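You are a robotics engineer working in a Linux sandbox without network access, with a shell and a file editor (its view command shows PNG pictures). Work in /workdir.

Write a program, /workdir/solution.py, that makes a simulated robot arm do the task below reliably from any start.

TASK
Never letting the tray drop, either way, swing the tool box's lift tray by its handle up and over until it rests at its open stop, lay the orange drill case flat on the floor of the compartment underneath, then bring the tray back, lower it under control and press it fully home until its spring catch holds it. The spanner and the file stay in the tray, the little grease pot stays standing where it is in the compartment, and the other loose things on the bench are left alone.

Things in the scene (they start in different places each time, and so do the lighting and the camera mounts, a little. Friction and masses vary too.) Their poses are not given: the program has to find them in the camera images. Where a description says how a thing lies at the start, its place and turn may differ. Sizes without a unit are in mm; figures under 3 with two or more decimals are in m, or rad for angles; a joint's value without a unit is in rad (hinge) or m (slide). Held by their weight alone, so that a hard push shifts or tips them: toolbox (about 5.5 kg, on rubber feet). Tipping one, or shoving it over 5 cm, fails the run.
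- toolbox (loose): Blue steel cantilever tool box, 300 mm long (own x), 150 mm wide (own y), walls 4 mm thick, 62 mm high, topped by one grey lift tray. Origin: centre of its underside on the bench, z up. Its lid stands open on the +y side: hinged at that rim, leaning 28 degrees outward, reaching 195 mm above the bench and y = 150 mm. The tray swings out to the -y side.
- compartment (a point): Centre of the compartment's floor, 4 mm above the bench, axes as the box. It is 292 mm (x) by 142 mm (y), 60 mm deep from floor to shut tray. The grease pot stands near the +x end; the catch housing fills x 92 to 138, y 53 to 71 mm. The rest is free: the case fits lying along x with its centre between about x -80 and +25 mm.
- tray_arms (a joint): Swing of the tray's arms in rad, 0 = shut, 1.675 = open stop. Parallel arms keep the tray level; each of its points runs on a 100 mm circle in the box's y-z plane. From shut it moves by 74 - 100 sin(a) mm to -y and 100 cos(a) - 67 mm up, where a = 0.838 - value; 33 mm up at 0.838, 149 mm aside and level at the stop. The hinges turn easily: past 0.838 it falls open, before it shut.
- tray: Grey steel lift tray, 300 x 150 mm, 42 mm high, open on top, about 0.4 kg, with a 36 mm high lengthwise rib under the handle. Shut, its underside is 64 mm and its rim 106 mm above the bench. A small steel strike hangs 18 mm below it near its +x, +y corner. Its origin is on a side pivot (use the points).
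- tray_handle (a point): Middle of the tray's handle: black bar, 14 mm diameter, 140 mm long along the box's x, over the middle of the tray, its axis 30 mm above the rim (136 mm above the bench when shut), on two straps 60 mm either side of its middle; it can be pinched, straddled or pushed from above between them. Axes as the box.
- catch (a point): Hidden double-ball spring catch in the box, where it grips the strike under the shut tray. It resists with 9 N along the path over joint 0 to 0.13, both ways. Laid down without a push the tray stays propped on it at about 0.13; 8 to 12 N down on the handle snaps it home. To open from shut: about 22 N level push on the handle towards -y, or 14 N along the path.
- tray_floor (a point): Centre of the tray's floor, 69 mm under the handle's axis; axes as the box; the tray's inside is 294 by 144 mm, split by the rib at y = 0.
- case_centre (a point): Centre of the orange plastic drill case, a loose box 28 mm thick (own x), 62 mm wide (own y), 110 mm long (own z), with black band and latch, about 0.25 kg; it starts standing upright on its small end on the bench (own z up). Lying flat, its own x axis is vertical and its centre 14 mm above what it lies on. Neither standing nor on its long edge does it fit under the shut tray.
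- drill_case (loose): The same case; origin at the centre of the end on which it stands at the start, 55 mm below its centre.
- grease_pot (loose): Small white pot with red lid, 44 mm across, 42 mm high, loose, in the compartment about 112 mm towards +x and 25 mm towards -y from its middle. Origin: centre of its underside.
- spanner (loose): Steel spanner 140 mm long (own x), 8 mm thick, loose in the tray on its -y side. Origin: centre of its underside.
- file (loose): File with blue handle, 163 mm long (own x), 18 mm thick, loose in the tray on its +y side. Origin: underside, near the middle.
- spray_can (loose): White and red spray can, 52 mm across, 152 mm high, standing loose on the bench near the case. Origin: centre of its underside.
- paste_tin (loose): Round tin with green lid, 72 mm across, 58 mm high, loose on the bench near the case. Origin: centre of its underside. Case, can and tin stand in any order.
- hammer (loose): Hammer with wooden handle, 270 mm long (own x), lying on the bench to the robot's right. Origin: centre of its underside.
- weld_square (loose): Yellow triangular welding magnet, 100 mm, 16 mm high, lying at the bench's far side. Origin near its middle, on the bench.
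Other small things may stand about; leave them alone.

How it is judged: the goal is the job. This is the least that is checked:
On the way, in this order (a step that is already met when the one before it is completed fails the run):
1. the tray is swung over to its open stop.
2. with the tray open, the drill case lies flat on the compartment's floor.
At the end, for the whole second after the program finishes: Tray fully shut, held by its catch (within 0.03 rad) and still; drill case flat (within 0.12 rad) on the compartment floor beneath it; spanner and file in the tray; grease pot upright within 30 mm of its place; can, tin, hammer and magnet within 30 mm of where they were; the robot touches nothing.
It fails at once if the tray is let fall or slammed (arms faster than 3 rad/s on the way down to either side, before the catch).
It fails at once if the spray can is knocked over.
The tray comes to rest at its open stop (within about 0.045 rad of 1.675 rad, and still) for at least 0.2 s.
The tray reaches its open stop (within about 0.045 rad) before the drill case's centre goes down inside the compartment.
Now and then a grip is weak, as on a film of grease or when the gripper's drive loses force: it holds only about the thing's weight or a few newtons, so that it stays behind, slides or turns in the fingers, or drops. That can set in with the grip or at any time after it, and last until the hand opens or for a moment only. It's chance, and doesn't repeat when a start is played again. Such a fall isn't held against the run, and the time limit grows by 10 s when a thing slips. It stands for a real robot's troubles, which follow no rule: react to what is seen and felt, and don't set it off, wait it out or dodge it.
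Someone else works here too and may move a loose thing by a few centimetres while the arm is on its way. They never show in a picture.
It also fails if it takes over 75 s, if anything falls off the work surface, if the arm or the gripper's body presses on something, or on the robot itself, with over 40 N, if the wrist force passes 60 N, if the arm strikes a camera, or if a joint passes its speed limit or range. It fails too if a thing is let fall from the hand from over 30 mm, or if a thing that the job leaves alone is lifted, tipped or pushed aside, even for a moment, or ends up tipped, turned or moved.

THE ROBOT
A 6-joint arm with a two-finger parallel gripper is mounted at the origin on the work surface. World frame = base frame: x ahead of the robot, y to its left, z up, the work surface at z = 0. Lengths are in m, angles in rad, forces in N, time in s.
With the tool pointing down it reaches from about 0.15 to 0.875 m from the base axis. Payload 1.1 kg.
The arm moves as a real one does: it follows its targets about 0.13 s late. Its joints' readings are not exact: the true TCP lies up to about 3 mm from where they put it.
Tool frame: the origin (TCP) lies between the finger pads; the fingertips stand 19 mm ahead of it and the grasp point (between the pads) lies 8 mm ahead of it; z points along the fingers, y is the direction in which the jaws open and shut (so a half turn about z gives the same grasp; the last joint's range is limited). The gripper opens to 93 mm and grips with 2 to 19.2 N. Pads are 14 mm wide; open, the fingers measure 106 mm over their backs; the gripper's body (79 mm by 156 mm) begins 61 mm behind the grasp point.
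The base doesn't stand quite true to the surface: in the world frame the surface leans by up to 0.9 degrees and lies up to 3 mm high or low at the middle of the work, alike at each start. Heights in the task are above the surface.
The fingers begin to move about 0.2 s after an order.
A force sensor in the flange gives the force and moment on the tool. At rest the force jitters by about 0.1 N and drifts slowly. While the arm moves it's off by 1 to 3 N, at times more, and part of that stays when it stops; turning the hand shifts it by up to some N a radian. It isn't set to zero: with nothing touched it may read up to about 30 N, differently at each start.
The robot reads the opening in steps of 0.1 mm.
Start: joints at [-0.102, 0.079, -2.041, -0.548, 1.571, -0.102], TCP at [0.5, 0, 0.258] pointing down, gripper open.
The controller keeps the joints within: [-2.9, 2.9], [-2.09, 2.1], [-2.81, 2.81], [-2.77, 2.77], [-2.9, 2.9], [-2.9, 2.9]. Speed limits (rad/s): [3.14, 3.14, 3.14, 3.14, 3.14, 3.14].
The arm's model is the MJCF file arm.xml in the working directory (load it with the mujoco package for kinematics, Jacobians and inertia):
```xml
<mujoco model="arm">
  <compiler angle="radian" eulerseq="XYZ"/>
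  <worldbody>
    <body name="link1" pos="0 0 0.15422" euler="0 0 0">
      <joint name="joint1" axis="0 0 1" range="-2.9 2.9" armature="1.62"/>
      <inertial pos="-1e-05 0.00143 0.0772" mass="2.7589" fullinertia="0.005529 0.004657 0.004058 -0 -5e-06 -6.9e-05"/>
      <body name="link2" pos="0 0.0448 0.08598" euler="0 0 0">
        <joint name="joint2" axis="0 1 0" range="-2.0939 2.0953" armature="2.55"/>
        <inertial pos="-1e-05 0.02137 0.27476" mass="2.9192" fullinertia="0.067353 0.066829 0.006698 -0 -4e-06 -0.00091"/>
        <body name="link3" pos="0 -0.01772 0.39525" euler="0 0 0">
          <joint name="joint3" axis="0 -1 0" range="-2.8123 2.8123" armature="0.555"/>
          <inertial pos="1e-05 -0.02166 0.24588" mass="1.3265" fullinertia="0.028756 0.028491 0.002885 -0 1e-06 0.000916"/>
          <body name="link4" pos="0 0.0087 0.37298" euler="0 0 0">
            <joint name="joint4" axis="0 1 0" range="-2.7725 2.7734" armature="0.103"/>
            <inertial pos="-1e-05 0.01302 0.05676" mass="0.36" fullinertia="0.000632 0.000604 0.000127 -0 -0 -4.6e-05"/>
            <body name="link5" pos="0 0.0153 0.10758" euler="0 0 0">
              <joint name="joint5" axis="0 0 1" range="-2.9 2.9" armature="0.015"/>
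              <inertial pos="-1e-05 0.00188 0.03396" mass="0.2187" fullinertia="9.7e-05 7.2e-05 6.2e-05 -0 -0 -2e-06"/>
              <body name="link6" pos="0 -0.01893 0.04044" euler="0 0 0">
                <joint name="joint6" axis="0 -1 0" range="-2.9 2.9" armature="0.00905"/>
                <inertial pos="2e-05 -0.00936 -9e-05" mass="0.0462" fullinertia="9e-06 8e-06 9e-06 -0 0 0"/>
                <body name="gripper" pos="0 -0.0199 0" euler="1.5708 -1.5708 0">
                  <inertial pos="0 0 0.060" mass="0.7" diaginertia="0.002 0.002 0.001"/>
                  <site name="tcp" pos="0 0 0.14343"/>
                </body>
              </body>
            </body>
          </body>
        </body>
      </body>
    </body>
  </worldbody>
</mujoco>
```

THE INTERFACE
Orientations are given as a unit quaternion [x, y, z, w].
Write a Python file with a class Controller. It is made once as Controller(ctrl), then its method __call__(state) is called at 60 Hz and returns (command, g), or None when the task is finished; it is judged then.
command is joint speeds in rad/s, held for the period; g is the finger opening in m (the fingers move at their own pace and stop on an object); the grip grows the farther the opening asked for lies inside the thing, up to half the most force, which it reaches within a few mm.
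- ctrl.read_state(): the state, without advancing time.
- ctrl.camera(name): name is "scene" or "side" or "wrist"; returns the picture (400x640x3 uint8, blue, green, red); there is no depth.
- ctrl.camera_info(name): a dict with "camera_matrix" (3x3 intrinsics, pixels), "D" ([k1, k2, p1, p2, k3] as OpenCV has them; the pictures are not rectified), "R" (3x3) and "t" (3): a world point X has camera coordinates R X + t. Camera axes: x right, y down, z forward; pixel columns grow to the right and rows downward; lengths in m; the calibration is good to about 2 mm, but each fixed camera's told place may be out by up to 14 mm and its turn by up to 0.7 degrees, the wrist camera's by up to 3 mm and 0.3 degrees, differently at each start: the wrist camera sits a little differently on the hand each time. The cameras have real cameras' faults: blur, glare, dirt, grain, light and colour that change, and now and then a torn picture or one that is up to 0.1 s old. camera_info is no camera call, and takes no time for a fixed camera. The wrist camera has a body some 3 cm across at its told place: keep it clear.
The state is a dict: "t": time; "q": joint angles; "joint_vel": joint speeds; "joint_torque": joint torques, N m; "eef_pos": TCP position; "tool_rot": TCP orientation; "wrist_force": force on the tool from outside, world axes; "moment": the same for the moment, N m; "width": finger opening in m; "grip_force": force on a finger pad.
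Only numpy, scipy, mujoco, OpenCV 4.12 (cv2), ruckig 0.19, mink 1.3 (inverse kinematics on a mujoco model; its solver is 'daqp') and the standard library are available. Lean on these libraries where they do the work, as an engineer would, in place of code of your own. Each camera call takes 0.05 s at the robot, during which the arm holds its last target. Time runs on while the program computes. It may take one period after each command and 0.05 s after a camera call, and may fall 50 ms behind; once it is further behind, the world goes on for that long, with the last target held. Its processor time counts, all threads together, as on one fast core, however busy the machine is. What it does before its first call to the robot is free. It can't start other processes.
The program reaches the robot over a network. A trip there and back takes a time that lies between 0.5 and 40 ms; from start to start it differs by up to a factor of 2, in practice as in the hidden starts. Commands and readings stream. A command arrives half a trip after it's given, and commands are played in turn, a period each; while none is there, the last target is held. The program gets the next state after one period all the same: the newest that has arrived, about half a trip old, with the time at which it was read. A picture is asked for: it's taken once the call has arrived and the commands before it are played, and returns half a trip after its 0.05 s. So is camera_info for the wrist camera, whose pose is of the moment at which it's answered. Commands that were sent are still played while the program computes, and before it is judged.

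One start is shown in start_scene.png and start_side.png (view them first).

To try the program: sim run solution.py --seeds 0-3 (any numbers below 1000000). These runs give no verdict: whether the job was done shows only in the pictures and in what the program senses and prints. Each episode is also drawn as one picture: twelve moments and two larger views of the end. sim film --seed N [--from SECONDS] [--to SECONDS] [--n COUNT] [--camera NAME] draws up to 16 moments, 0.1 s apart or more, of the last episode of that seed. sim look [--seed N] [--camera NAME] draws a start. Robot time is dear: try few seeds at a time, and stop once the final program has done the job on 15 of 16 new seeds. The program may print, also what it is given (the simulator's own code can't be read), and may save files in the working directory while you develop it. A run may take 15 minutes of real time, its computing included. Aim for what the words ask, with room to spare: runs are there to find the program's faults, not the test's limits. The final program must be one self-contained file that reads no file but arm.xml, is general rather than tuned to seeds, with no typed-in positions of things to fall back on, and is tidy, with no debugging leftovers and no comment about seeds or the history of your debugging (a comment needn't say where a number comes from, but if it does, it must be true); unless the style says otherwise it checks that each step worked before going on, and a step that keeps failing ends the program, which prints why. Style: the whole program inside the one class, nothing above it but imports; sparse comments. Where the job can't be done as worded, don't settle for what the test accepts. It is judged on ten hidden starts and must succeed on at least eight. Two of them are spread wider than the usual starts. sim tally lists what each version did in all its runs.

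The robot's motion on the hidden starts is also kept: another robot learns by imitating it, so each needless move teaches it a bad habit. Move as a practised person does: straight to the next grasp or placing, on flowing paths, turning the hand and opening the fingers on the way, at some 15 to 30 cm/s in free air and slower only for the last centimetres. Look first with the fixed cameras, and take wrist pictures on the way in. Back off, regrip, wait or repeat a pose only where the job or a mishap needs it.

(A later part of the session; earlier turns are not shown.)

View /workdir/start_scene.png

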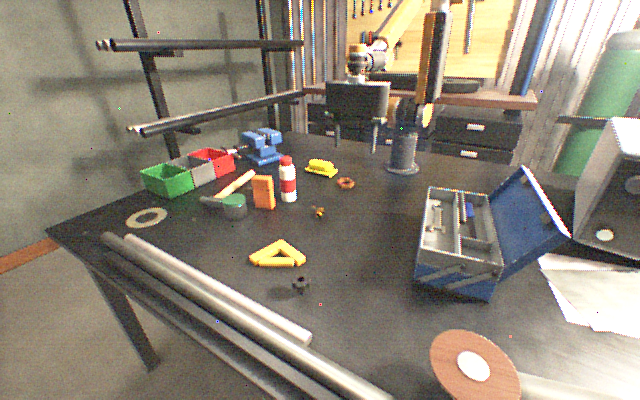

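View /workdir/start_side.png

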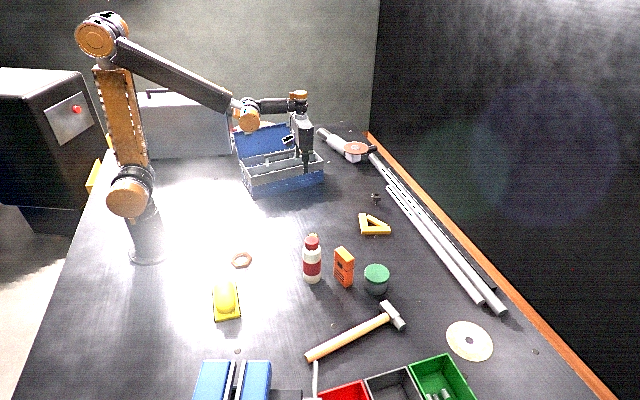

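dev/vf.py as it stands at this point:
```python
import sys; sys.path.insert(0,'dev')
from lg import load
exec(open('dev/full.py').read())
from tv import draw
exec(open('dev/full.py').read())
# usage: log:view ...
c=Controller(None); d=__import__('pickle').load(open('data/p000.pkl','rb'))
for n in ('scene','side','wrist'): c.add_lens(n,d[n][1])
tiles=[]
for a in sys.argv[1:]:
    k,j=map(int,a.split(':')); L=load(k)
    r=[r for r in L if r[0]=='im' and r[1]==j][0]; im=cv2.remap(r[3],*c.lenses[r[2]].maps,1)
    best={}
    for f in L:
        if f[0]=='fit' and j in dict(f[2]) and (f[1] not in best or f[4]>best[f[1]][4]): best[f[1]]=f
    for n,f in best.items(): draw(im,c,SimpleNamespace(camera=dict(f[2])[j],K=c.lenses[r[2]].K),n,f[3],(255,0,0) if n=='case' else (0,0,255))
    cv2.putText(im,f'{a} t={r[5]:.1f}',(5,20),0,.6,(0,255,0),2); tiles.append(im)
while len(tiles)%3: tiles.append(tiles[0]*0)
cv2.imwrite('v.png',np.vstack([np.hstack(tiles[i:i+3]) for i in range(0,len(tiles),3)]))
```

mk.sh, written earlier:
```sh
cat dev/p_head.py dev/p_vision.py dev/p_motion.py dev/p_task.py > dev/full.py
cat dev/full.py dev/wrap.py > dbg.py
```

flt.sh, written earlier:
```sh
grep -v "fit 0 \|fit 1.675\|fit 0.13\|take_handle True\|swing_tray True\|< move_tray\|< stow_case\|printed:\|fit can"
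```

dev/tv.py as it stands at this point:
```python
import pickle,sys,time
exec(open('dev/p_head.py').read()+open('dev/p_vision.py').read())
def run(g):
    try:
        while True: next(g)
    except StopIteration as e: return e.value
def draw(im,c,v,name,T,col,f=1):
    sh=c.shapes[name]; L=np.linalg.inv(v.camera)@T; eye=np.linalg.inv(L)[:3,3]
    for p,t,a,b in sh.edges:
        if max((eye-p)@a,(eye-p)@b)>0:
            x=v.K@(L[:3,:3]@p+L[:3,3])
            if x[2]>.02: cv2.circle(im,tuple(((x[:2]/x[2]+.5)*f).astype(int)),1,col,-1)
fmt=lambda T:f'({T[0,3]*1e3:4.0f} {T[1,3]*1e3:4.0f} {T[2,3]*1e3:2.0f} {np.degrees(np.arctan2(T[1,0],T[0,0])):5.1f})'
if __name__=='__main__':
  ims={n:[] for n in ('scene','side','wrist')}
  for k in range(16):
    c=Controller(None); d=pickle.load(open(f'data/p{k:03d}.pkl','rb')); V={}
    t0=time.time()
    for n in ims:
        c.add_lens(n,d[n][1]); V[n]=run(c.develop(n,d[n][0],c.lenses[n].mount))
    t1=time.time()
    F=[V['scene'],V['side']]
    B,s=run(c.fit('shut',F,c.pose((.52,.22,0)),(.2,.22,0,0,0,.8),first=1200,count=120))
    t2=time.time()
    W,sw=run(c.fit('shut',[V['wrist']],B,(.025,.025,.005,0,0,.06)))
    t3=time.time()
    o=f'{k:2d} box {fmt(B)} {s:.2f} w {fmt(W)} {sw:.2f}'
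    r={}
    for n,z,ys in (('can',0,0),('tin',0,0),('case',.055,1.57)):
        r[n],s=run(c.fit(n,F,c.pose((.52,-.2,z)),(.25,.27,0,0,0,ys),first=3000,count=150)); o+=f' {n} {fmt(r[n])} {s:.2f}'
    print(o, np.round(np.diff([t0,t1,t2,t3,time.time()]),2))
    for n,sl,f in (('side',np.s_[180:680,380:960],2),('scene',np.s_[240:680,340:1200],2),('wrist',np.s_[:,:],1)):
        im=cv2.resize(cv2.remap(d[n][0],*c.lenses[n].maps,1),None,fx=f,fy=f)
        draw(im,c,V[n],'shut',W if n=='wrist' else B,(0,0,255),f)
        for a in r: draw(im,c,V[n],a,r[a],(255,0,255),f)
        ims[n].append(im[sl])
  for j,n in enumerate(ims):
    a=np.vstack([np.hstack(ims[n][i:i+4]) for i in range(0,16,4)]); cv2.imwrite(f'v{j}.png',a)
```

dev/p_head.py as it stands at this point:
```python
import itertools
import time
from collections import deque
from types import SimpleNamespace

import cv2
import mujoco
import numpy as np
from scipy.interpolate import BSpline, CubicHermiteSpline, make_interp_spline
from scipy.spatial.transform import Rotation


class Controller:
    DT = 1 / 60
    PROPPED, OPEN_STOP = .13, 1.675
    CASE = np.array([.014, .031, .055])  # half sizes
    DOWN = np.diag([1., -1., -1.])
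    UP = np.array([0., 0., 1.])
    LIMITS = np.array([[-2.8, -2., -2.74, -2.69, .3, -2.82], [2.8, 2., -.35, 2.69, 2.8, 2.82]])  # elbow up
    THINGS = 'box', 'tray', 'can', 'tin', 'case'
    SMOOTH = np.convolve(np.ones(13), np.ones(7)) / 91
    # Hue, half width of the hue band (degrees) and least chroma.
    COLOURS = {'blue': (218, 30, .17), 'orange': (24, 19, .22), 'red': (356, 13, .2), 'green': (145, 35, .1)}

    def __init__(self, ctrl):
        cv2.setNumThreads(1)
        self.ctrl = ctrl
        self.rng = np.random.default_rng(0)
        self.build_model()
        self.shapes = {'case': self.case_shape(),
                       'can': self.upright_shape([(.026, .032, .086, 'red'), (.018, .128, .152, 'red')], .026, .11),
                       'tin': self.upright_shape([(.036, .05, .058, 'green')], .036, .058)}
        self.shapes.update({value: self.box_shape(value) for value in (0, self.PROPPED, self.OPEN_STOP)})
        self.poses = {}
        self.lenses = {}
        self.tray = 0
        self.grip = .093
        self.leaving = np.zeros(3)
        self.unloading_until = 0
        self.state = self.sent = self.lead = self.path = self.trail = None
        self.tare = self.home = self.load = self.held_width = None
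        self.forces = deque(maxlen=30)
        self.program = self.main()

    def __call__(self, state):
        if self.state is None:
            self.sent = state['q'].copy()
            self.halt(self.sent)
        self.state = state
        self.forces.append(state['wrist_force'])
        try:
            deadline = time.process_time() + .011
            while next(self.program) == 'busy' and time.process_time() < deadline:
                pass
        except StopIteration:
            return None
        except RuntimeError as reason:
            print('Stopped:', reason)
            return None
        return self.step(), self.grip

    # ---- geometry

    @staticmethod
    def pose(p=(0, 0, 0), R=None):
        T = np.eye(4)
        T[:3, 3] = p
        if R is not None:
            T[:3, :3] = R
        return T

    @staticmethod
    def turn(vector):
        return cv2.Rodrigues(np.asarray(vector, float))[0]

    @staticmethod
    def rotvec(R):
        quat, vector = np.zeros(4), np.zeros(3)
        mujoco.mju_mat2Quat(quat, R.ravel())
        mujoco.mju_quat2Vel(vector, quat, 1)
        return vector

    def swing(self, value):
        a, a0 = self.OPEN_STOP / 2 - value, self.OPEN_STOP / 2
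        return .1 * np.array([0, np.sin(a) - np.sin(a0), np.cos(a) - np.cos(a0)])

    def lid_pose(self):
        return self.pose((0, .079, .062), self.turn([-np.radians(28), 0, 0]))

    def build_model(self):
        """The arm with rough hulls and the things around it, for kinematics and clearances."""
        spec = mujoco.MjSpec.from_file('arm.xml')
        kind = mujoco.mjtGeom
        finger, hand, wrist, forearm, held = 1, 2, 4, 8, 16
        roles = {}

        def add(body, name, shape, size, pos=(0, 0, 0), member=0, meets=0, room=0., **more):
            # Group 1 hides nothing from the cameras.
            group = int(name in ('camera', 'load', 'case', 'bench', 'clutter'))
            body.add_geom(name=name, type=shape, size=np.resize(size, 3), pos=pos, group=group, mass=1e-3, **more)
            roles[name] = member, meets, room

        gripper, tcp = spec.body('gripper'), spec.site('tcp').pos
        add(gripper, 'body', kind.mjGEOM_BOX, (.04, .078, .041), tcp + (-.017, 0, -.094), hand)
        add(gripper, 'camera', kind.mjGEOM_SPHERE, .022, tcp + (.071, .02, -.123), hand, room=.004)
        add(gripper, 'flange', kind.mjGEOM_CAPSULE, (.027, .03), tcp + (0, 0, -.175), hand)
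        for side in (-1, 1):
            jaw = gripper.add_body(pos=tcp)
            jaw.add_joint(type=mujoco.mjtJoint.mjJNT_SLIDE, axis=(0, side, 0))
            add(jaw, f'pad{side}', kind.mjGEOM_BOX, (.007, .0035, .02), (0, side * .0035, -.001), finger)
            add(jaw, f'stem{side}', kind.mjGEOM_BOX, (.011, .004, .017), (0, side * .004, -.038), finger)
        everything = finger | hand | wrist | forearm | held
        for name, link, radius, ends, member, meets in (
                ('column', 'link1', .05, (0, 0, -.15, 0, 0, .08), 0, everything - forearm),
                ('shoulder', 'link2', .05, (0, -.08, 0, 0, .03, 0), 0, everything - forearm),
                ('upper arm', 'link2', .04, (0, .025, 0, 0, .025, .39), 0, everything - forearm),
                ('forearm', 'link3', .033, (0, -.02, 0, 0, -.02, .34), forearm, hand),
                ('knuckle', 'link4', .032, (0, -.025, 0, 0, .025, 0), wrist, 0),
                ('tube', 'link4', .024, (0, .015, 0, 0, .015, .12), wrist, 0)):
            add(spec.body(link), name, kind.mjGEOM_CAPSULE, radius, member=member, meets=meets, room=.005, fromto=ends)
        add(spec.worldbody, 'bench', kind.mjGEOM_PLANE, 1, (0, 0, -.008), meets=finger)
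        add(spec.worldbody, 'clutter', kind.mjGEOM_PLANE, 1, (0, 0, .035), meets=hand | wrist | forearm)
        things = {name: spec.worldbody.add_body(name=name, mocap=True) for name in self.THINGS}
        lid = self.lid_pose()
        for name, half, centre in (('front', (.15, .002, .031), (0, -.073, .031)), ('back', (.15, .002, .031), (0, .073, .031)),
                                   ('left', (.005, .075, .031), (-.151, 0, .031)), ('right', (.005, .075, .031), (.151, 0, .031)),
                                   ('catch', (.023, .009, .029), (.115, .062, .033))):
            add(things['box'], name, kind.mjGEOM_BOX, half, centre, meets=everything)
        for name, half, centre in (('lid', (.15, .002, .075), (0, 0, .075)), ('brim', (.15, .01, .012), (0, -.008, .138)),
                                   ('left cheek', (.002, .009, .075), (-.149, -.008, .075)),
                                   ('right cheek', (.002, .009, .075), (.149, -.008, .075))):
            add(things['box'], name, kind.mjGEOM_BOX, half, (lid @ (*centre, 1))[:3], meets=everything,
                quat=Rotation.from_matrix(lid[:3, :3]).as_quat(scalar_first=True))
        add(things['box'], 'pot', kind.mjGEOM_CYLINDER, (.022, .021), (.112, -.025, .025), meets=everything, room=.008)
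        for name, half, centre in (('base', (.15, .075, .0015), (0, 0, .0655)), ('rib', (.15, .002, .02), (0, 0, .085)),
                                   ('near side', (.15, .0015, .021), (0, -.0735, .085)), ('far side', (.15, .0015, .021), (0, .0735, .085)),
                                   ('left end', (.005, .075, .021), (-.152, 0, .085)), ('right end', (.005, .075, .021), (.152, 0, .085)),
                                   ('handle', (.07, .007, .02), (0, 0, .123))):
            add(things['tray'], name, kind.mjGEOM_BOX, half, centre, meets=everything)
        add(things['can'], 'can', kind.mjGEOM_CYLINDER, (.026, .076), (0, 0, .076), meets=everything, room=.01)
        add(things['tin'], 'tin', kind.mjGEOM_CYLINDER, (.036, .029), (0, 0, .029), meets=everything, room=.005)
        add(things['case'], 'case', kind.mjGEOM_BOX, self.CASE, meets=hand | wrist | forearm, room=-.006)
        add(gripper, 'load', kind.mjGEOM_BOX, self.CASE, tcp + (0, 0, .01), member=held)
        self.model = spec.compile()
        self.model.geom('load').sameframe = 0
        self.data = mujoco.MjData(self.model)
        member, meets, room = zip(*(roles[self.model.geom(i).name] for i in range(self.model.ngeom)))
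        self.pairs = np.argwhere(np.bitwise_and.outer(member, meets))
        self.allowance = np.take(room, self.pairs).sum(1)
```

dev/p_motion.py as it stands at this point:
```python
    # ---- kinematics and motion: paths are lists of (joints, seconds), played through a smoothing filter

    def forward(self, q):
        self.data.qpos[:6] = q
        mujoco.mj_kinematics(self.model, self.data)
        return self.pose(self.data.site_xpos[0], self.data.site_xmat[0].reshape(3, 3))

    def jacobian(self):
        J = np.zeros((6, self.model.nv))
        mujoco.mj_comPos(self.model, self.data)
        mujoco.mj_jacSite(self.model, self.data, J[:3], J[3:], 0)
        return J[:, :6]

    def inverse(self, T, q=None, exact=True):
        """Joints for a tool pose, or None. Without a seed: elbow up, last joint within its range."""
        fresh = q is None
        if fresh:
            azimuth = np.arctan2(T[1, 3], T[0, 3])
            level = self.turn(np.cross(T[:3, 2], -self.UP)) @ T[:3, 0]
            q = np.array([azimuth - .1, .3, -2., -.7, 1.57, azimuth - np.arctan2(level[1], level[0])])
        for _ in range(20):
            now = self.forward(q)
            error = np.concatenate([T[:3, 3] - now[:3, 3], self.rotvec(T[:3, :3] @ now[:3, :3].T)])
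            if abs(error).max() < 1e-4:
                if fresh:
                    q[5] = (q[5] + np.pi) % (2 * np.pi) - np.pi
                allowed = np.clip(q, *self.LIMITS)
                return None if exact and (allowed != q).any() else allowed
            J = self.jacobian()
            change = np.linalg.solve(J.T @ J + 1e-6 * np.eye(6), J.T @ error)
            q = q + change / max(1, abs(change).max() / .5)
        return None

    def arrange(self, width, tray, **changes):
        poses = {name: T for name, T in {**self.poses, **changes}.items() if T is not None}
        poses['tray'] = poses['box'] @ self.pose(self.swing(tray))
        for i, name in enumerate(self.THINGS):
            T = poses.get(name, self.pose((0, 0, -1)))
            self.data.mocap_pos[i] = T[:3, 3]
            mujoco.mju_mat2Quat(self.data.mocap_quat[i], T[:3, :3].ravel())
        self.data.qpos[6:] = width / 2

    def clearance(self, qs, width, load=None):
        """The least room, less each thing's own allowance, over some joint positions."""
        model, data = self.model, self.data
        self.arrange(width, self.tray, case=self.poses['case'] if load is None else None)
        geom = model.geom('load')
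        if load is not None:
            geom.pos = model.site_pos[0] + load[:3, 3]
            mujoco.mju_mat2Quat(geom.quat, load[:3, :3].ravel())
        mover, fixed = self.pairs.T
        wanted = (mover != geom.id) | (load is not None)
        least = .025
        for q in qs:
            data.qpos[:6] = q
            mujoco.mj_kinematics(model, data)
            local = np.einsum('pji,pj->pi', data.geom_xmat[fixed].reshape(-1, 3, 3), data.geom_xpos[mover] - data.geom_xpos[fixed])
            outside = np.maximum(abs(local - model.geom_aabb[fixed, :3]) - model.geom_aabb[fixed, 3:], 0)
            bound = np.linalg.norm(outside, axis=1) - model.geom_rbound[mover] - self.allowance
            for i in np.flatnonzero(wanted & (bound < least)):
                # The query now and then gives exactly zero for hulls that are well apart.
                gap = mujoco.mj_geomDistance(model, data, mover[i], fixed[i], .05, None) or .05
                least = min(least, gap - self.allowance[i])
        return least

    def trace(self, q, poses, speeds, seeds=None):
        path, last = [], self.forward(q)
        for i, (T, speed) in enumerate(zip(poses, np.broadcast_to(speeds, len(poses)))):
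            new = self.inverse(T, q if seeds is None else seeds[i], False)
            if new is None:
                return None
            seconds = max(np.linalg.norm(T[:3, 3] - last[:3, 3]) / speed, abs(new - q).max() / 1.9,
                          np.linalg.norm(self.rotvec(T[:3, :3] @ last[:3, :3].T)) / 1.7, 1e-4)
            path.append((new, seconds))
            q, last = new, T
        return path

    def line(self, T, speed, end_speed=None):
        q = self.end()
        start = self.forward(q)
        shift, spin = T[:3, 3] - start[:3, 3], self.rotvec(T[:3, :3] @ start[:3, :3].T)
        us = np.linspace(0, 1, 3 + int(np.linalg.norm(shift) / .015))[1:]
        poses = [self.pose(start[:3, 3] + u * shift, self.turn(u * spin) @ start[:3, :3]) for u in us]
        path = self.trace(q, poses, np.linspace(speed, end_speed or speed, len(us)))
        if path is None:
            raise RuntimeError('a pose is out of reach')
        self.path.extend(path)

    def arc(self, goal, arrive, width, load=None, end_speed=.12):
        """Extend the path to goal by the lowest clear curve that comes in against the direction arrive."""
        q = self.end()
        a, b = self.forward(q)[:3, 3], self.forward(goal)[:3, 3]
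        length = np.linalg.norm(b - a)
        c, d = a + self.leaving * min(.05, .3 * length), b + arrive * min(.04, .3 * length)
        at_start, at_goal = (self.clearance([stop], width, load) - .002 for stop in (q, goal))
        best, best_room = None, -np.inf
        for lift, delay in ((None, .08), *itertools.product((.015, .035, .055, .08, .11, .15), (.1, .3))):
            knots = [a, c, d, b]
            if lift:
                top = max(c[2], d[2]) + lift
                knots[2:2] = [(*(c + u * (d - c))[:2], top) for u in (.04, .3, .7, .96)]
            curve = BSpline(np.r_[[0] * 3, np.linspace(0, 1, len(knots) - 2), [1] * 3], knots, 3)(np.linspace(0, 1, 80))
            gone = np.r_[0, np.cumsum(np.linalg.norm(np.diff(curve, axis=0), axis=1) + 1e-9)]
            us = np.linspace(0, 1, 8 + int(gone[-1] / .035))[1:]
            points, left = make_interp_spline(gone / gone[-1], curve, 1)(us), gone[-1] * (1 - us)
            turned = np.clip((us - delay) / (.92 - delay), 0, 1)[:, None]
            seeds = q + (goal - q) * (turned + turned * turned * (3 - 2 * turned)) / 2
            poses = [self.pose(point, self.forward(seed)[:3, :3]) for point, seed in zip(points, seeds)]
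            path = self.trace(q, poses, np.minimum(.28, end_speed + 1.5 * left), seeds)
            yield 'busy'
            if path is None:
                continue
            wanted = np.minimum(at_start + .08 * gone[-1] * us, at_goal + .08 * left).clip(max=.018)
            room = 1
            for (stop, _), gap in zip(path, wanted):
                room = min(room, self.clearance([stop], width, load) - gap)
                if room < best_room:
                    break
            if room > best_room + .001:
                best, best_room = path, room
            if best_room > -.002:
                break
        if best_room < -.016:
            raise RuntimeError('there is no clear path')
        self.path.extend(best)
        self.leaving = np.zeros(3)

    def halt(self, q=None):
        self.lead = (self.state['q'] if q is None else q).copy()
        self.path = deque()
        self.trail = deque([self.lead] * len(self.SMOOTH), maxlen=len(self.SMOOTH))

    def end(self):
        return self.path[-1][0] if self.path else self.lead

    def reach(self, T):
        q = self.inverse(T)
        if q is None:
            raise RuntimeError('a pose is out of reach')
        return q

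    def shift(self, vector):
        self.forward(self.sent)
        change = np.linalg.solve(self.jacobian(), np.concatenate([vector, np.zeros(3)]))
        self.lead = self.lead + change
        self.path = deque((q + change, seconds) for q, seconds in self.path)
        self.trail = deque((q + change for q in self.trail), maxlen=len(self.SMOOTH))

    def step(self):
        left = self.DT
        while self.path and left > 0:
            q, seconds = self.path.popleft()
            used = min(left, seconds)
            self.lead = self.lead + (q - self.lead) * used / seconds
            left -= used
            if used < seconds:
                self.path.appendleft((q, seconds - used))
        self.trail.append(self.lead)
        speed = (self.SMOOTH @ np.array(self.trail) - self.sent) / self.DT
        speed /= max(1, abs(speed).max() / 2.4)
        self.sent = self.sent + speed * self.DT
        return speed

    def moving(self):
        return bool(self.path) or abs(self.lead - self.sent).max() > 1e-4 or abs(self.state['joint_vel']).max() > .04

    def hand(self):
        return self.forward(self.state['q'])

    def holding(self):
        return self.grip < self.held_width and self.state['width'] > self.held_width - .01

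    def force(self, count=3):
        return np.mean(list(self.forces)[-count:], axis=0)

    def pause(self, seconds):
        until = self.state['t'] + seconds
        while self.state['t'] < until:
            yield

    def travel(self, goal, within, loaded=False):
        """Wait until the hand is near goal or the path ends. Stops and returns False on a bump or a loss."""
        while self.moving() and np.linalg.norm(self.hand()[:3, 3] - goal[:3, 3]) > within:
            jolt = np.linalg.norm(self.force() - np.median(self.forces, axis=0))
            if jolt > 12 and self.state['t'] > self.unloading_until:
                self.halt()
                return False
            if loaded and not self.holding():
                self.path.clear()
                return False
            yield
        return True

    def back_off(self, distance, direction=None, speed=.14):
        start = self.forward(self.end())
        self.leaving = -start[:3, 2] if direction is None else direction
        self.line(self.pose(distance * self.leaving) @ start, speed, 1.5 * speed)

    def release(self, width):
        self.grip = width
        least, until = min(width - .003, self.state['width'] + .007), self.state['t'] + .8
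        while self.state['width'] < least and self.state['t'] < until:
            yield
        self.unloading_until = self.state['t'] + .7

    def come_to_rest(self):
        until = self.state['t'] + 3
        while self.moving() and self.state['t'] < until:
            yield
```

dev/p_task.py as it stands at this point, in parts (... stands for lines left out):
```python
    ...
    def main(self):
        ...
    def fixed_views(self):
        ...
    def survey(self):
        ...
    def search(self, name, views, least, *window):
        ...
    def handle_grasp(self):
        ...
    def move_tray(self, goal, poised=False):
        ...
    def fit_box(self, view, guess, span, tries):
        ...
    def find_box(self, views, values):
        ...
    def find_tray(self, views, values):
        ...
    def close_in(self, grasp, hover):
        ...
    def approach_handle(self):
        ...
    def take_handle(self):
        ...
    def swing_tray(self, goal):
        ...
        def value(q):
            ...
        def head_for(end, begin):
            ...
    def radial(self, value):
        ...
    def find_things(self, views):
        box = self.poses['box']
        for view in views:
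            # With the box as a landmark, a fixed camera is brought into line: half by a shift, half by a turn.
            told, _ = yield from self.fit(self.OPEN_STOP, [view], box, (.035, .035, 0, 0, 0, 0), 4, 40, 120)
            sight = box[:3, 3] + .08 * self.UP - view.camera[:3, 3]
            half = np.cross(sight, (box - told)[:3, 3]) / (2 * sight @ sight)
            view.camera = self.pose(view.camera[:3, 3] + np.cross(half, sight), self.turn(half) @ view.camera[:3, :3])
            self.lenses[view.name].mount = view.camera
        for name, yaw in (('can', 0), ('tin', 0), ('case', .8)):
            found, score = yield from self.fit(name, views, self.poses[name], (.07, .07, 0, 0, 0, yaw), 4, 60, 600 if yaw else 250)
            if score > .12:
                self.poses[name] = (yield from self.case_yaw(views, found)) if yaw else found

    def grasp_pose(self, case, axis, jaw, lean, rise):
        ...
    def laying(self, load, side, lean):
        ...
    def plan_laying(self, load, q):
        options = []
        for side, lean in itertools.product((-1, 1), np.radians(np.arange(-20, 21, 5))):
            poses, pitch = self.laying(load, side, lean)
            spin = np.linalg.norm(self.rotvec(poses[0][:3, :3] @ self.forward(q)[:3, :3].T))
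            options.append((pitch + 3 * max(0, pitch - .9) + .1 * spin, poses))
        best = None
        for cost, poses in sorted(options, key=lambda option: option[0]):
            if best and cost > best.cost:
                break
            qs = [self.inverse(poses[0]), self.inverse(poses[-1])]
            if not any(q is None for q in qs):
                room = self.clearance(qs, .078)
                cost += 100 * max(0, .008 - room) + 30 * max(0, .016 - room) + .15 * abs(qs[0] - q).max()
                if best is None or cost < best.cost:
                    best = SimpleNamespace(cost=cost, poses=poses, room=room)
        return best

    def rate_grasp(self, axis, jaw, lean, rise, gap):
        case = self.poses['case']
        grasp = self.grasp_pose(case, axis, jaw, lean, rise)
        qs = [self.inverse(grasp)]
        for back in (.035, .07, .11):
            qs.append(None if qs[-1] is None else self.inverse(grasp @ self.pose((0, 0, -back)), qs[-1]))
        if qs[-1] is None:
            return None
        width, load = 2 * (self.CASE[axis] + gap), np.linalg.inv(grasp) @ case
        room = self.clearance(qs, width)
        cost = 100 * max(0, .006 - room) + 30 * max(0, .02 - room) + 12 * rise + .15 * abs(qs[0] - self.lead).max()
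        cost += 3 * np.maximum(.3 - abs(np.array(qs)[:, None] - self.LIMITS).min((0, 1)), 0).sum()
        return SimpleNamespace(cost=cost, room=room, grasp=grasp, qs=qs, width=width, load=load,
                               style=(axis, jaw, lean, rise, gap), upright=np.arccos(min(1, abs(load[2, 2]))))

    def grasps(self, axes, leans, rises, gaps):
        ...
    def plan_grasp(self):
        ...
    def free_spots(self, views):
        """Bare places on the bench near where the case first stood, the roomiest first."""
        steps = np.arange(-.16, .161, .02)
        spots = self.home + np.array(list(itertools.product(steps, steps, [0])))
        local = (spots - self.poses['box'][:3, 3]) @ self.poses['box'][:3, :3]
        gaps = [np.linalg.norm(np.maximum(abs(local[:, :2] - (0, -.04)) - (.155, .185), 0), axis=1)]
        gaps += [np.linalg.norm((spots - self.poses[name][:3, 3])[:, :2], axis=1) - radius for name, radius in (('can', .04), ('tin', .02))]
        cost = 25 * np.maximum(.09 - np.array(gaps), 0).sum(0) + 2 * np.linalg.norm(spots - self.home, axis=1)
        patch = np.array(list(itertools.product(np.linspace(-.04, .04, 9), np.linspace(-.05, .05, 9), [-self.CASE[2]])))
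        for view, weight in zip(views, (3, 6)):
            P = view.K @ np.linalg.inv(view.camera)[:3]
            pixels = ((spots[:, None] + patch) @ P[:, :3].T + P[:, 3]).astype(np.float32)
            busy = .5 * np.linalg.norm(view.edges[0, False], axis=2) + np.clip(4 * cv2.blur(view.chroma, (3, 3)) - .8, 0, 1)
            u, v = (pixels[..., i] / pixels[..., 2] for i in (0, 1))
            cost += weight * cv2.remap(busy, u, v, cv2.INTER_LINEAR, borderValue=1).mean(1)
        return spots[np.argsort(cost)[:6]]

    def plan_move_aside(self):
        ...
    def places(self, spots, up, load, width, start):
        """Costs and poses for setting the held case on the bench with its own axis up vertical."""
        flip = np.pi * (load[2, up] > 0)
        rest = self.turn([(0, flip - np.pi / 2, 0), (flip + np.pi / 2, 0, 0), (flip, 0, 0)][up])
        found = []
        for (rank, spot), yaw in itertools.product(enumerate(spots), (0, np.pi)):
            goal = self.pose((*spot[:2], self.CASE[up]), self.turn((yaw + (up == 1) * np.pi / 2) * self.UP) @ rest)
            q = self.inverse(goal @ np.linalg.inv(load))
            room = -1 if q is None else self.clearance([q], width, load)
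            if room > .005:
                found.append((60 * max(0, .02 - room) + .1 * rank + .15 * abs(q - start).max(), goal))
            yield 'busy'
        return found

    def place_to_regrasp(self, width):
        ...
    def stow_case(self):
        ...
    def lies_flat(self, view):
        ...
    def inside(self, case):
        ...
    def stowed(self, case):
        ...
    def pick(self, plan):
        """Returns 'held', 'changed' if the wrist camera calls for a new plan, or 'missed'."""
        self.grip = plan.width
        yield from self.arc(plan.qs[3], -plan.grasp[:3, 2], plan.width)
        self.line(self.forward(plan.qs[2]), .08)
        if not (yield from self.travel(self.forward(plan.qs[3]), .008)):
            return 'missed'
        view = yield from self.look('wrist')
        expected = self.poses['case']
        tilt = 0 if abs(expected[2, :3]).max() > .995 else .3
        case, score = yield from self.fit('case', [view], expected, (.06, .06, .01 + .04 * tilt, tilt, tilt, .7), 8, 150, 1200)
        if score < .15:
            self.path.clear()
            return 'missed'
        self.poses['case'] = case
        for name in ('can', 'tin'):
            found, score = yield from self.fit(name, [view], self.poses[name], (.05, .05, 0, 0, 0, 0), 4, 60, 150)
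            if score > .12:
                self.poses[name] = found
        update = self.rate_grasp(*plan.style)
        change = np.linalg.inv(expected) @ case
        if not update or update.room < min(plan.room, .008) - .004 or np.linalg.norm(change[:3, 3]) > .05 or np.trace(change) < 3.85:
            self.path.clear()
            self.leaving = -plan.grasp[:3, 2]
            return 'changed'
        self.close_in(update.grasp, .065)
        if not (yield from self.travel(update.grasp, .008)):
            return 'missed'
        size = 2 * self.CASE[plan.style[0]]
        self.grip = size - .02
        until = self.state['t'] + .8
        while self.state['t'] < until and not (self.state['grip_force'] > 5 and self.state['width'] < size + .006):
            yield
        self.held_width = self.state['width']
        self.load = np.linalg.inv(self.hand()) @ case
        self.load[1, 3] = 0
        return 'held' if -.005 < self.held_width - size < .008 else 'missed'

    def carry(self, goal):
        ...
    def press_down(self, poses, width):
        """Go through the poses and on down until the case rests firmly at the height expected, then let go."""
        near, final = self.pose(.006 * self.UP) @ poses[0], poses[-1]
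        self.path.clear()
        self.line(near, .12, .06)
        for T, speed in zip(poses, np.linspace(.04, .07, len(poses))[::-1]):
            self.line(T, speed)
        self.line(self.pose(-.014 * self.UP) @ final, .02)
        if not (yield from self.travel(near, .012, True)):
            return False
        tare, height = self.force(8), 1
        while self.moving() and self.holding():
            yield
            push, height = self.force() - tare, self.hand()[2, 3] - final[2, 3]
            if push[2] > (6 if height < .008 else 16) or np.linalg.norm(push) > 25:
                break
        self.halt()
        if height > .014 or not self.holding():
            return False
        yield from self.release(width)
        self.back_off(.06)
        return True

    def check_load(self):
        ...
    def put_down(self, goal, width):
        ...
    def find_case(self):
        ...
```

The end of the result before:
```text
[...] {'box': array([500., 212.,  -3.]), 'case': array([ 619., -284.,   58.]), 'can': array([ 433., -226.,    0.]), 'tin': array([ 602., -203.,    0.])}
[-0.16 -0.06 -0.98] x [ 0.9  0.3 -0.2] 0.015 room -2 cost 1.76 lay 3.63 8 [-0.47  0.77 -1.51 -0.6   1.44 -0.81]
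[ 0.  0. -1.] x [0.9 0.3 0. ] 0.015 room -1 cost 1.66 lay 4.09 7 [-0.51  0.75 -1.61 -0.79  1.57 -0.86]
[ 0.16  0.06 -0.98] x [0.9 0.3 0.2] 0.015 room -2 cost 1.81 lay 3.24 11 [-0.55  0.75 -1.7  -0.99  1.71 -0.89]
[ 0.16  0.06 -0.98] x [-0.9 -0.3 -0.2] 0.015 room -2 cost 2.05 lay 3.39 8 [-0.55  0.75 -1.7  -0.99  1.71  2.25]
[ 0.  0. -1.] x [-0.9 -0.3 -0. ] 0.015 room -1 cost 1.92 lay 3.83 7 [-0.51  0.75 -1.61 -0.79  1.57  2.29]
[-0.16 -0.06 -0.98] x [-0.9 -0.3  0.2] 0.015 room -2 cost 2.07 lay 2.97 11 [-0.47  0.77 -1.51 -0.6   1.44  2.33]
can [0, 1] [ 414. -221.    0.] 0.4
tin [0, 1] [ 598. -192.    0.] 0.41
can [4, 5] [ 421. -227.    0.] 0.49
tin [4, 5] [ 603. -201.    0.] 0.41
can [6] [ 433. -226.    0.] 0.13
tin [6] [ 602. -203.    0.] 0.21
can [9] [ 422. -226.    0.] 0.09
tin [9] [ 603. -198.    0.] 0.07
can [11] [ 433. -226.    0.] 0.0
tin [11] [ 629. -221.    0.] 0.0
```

```bash
cd /workdir && python - <<'E'
def sub(path, a, b):
    s = open(path).read()
    assert s.count(a) == 1, (path, a, s.count(a))
    open(path, 'w').write(s.replace(a, b))
H,M,T='dev/p_head.py','dev/p_motion.py','dev/p_task.py'
sub(H,"self.CASE, meets=hand | wrist | forearm, room=-.006)","self.CASE, meets=everything - held, room=-.006)")
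sub(H,"        self.allowance = np.take(room, self.pairs).sum(1)\n","        self.allowance = np.take(room, self.pairs).sum(1)\n        self.fingers_on_case = (np.take(member, self.pairs[:, 0]) == finger) & (self.pairs[:, 1] == self.model.geom('case').id)\n")
sub(M,"def clearance(self, qs, width, load=None):","def clearance(self, qs, width, load=None, grasping=False):")
sub(M,"wanted = (mover != geom.id) | (load is not None)","wanted = ((mover != geom.id) | (load is not None)) & ~(self.fingers_on_case & grasping)")
sub(T,"room = self.clearance(qs, .078)","room = self.clearance(qs, .078, grasping=True)")
sub(T,"room = self.clearance(qs, width)","room = self.clearance(qs, width, grasping=True)")
sub(T,'''        self.back_off(.06)
        return True
''','''        self.back_off(.045 + abs(self.load[2, :3]) @ self.CASE - self.load[2, 3] if standing else .06)
        return True
''')
sub(T,'''        near, final = self.pose(.006 * self.UP) @ poses[0], poses[-1]
''','''        near, final, standing = self.pose(.006 * self.UP) @ poses[0], poses[-1], len(poses) == 1
''')
sub(T,'''            if score > .12:
                self.poses[name] = found
''','''            if score > .18:
                self.poses[name] = found
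''')
E
sh dev/mk.sh; OPENBLAS_NUM_THREADS=1 python dev/mc.py 5 250 | tail -7;  sim run dbg.py --seeds 126 > out.txt; sh dev/flt.sh < out.txt | head -40; sim film --seed 126 --from 8.4 --to 18 --n 16 --camera wrist
```

```text
arc2 there is no clear path {'box': '(485 271 0 -17.5)', 'case': '(698 -359 55 2.4)', 'can': '(697 -279 0 0.0)', 'tin': '(528 -255 0 0.0)'} [-0.67  1.12 -1.49 -1.77  2.09 -0.5 ]
Counter({'ok': 239, 'aside': 7, 'noplan': 3, 'arc2': 1}) pitch [0. 0. 0.] t [0.06628096 0.33678064 0.52004775] z [0.22563582 0.2307153  0.2537454  0.32759515]
[[13. -0.  2. -1.  8.]
 [21.  6.  4.  3.  8.]
 [25. 11.  7.  7. 11.]
 [25. 11. 15. 20. 16.]]
seed 126: ran (16.16 s)
  peaks (forces smoothed over 0.04 s; joint_speed as a share of its limit): {'wrist_N': 20.47, 'joint_speed': 0.4}; upsets: ['drill_case was moved 18 mm at 7.6 s']
    LOG 40
    6.21 fit case ['scene4', 'side5'] p=[ 618 -302   55] rv=[ 0.   0.  20.4] d=[ 7 -7  0] s=0.90
    6.34 plan 1 [-0.604  -0.2198 -0.766 ] (0, 0.013) 0.0079 1.7976 0
    8.42 fit case ['wrist6'] p=[ 620 -284   59] rv=[ 0.  0. 20.] d=[ 1 18  4] s=0.60
    8.45 < pick changed
    9.45 < plan_move_aside 
    9.45 plan 0 [-0.1709  0.4699 -0.866 ] (0.02, 0.009) 0.025 0.4108 0
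    10.88 fit case ['wrist9'] p=[ 617 -288   59] rv=[ 0.   0.  23.5] d=[-2 -4  0] s=0.33
    12.35 < pick held
    13.65 fit case ['wrist10'] p=[ 762 -316  141] rv=[-5.5 -0.3  1.2] d=[0 5 1] s=0.72
    13.70 fit case ['wrist10'] p=[ 764 -308  133] rv=[-5.4 -0.3  1.2] d=[ 1 13 -7] s=0.74
    Stopped: a pose is out of reach
seed 126 drawn, picture: /workdir/pics/film_83_126.png
1 run
picture: /workdir/pics/part_3_126.png
```

```bash
cd /workdir && python - <<'E'
def sub(path, a, b):
    s = open(path).read()
    assert s.count(a) == 1, (path, a, s.count(a))
    open(path, 'w').write(s.replace(a, b))
H,M,T='dev/p_head.py','dev/p_motion.py','dev/p_task.py'
sub(T,'''            q = self.inverse(goal @ np.linalg.inv(load))
            room = -1 if q is None else self.clearance([q], width, load)
            if room > .005:
                found.append((60 * max(0, .02 - room) + .1 * rank + .15 * abs(q - start).max(), goal))
''','''            hand = goal @ np.linalg.inv(load)
            qs = [self.inverse(T) for T in (hand, self.pose(.1 * self.UP) @ hand, hand @ self.pose((0, 0, -.12)))]
            room = -1 if any(q is None for q in qs) else self.clearance(qs, width, load)
            if room > .005:
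                found.append((60 * max(0, .02 - room) + .1 * rank + .15 * abs(qs[0] - start).max() + self.strain(qs), goal))
''')
sub(T,'''        cost = 100 * max(0, .006 - room) + 30 * max(0, .02 - room) + 12 * rise + .15 * abs(qs[0] - self.lead).max()
        cost += 3 * np.maximum(.3 - abs(np.array(qs)[:, None] - self.LIMITS).min((0, 1)), 0).sum()
''','''        cost = 100 * max(0, .006 - room) + 30 * max(0, .02 - room) + 12 * rise + .15 * abs(qs[0] - self.lead).max() + self.strain(qs)
''')
sub(M,'''    def arrange(self''','''    def strain(self, qs):
        return 3 * np.maximum(.3 - abs(np.array(qs)[:, None] - self.LIMITS).min((0, 1)), 0).sum()

    def arrange(self''')
sub(T,"return spots[np.argsort(cost)[:6]]","return spots[np.argsort(cost)[:8]]")
sub(T,'''+ 2 * np.linalg.norm(spots - self.home, axis=1)
''','''+ 2 * np.linalg.norm(spots - self.home, axis=1)
        cost += 20 * np.maximum(abs(np.linalg.norm(spots[:, :2], axis=1) - .56) - .2, 0)
''')
sub(T,'"""Bare places on the bench near where the case first stood, the roomiest first."""','"""Bare places within easy reach near where the case first stood, the roomiest first."""')
E
sh dev/mk.sh
cat > dev/mc2.py <<'E'
exec(open('dev/rb.py').read())
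from collections import Counter
rng=np.random.default_rng(int(sys.argv[1])); c=Controller(None); C=Counter(); RM=[]; TT=[]
def views():
    return []
    yield
c.fixed_views=views
def arcroom(w,l=None): return c.clearance([q for q,_ in c.path][2:],w,l)
n=0
while n<int(sys.argv[2]):
    while True:
        B=c.pose((rng.uniform(.42,.62),rng.uniform(0,.31),0),c.turn([0,0,rng.uniform(-.4,.4)]))
        cen=np.array([rng.uniform(.4,.66),rng.uniform(-.38,-.22)]); pts=cen+rng.uniform(-.11,.11,(3,2)); pts[0]=cen
        d=[np.linalg.norm(pts[i]-pts[j]) for i,j in((0,1),(0,2),(1,2))]
        loc=(np.c_[pts,np.zeros(3)]-B[:3,3])@B[:3,:3]
        if min(d)>.075 and (loc[:,1]<-.224-.045).all(): break
    c.poses=dict(box=B,case=c.pose((*pts[0],.055),c.turn([0,0,rng.uniform(-.9,.8)])),can=c.pose((*pts[1],0)),tin=c.pose((*pts[2],0)))
    c.tray=1.675; c.halt(c.reach(c.handle_grasp())); c.back_off(.05); c.home=c.poses['case'][:3,3]
    p=run(c.plan_grasp())
    if p and p.cost<=3.2: continue
    n+=1; stage='aside'; P0={k:fm(x) for k,x in c.poses.items()}
    try:
        t=time.time(); a=run(c.plan_move_aside()); TT.append(time.time()-t)
        if not a: C['noaside' + ('' if p else ' STOP')]+=1; print('noaside',P0); continue
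        p,goal=a; stage='arc1'; run(c.arc(p.qs[3],-p.grasp[:3,2],p.width)); r1=arcroom(p.width)
        c.halt(p.qs[0]); c.load=p.load; c.back_off(.02,c.UP); c.leaving=(c.UP-p.grasp[:3,2])/2; stage='arc2'; H=goal@np.linalg.inv(p.load); w=2*c.CASE[p.style[0]]
        run(c.arc(c.reach(c.pose(.07*c.UP)@H),c.UP,w,c.load)); r2=arcroom(w,c.load); c.line(H,.1); c.halt(c.end()); stage='back'
        c.back_off(.045+abs(c.load[2,:3])@c.CASE-c.load[2,3]); c.poses['case']=goal; w=min(p.width,.08); stage='plan2'
        p=run(c.plan_grasp())
        if p is None: C['noplan2']+=1; print('noplan2',P0,fm(goal)); continue
        stage='arc3'; k=len(c.path); run(c.arc(p.qs[3],-p.grasp[:3,2],p.width)); r3=c.clearance([q for q,_ in c.path][k:],p.width)
        c.halt(p.qs[0]); c.load=p.load; c.back_off(.02,c.UP); c.leaving=(c.UP-p.grasp[:3,2])/2; stage='arc4'
        l=c.plan_laying(c.load,c.lead); run(c.arc(c.reach(c.pose(.07*c.UP)@l.poses[0]),c.UP,.062,c.load)); r4=arcroom(.062,c.load)
        C['ok']+=1; RM.append((r1,r2,r3,r4,p.cost/1e3))
    except RuntimeError as e: C[stage]+=1; print(stage,e,P0)
print(C,np.percentile(TT,[50,100])); print(np.round(np.percentile(RM,[0,10,50,100],axis=0)*1e3,1))
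E
OPENBLAS_NUM_THREADS=1 python dev/mc2.py 1 40 & OPENBLAS_NUM_THREADS=1 python dev/mc2.py 2 40; wait
```

```text
Counter({'ok': 40}) [0.26594961 0.36760974]
[[16.  -0.7 25.   3.1  1.1]
 [16.   0.6 25.  10.6  1.3]
 [16.   7.8 25.  10.6  1.6]
 [25.  25.  25.  25.   2.7]]
Counter({'ok': 40}) [0.24712646 0.3932755 ]
[[15.9  1.7 16.7  7.7  1.2]
 [16.   2.4 25.  10.6  1.4]
 [16.   9.5 25.  10.6  1.6]
 [25.  25.  25.  25.   3. ]]
```

```bash
cd /workdir && sim run dbg.py --seeds 126 > out.txt; sh dev/flt.sh < out.txt | head -40; sim film --seed 126 --from 8.4 --to 19 --n 16 --camera wrist; cp $(ls -t pics/part* | head -1) v1.png; k=$(grep -o "LOG [0-9]*" out.txt | cut -d' ' -f2);  OPENBLAS_NUM_THREADS=1 python dev/vf.py $k:9 $k:11 $k:13
```

View /workdir/v1.png

View /workdir/v.png

```text
seed 126: ran (32.57 s)
  peaks (forces smoothed over 0.04 s; joint_speed as a share of its limit): {'wrist_N': 20.67, 'joint_speed': 0.59}; upsets: ['drill_case was moved 18 mm at 7.7 s']
    LOG 41
    6.29 fit case ['scene4', 'side5'] p=[ 618 -303   55] rv=[ 0.   0.  20.1] d=[ 6 -7  0] s=0.90
    6.44 plan 1 [-0.604  -0.2198 -0.766 ] (0, 0.013) 0.0085 1.7796 0
    8.50 fit case ['wrist6'] p=[ 619 -284   58] rv=[ 0.   0.  19.8] d=[ 1 19  3] s=0.60
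    8.53 < pick changed
    9.67 < plan_move_aside 
    9.67 plan 0 [-0.1697  0.4703 -0.866 ] (0.02, 0.009) 0.025 0.4111 0
    11.08 fit case ['wrist9'] p=[ 617 -286   57] rv=[ 0.   0.  23.5] d=[-2 -2 -1] s=0.33
    12.57 < pick held
    13.70 fit case ['wrist10'] p=[ 709 -279  130] rv=[-1.9 -0.3  1.5] d=[ 1  5 -3] s=0.77
    13.75 fit case ['wrist10'] p=[ 709 -277  129] rv=[-0.3 -0.2  1.5] d=[ 1  7 -4] s=0.77
    14.93 < put_down True
    15.53 plan 1 [ 0.342   0.     -0.9397] (0, 0.013) 0.0122 2.1886 0
    17.07 fit case ['wrist11'] p=[ 721 -278   49] rv=[ 0.   0.  -0.3] d=[ 3  5 -6] s=0.30
    18.62 < pick held
    21.82 fit case ['wrist12'] p=[469 222 151] rv=[ 24.4  32.  -70.2] d=[1 2 5] s=0.72
    21.88 fit case ['wrist12'] p=[468 222 156] rv=[ 27.   35.6 -69.5] d=[ 0  2 10] s=0.74
    24.09 < put_down True
    26.35 fit case ['wrist13'] p=[473 190  10] rv=[-56.1 -76.7 -56.1] d=[  1 -13  -4] s=0.17
    26.37 fit case ['wrist13'] p=[467 199  -2] rv=[-59.5 -79.1 -55. ] d=[ -5   9 -12] s=0.19
    26.37 < lies_flat True
seed 126 drawn, picture: /workdir/pics/film_84_126.png
1 run
picture: /workdir/pics/part_4_126.png
```

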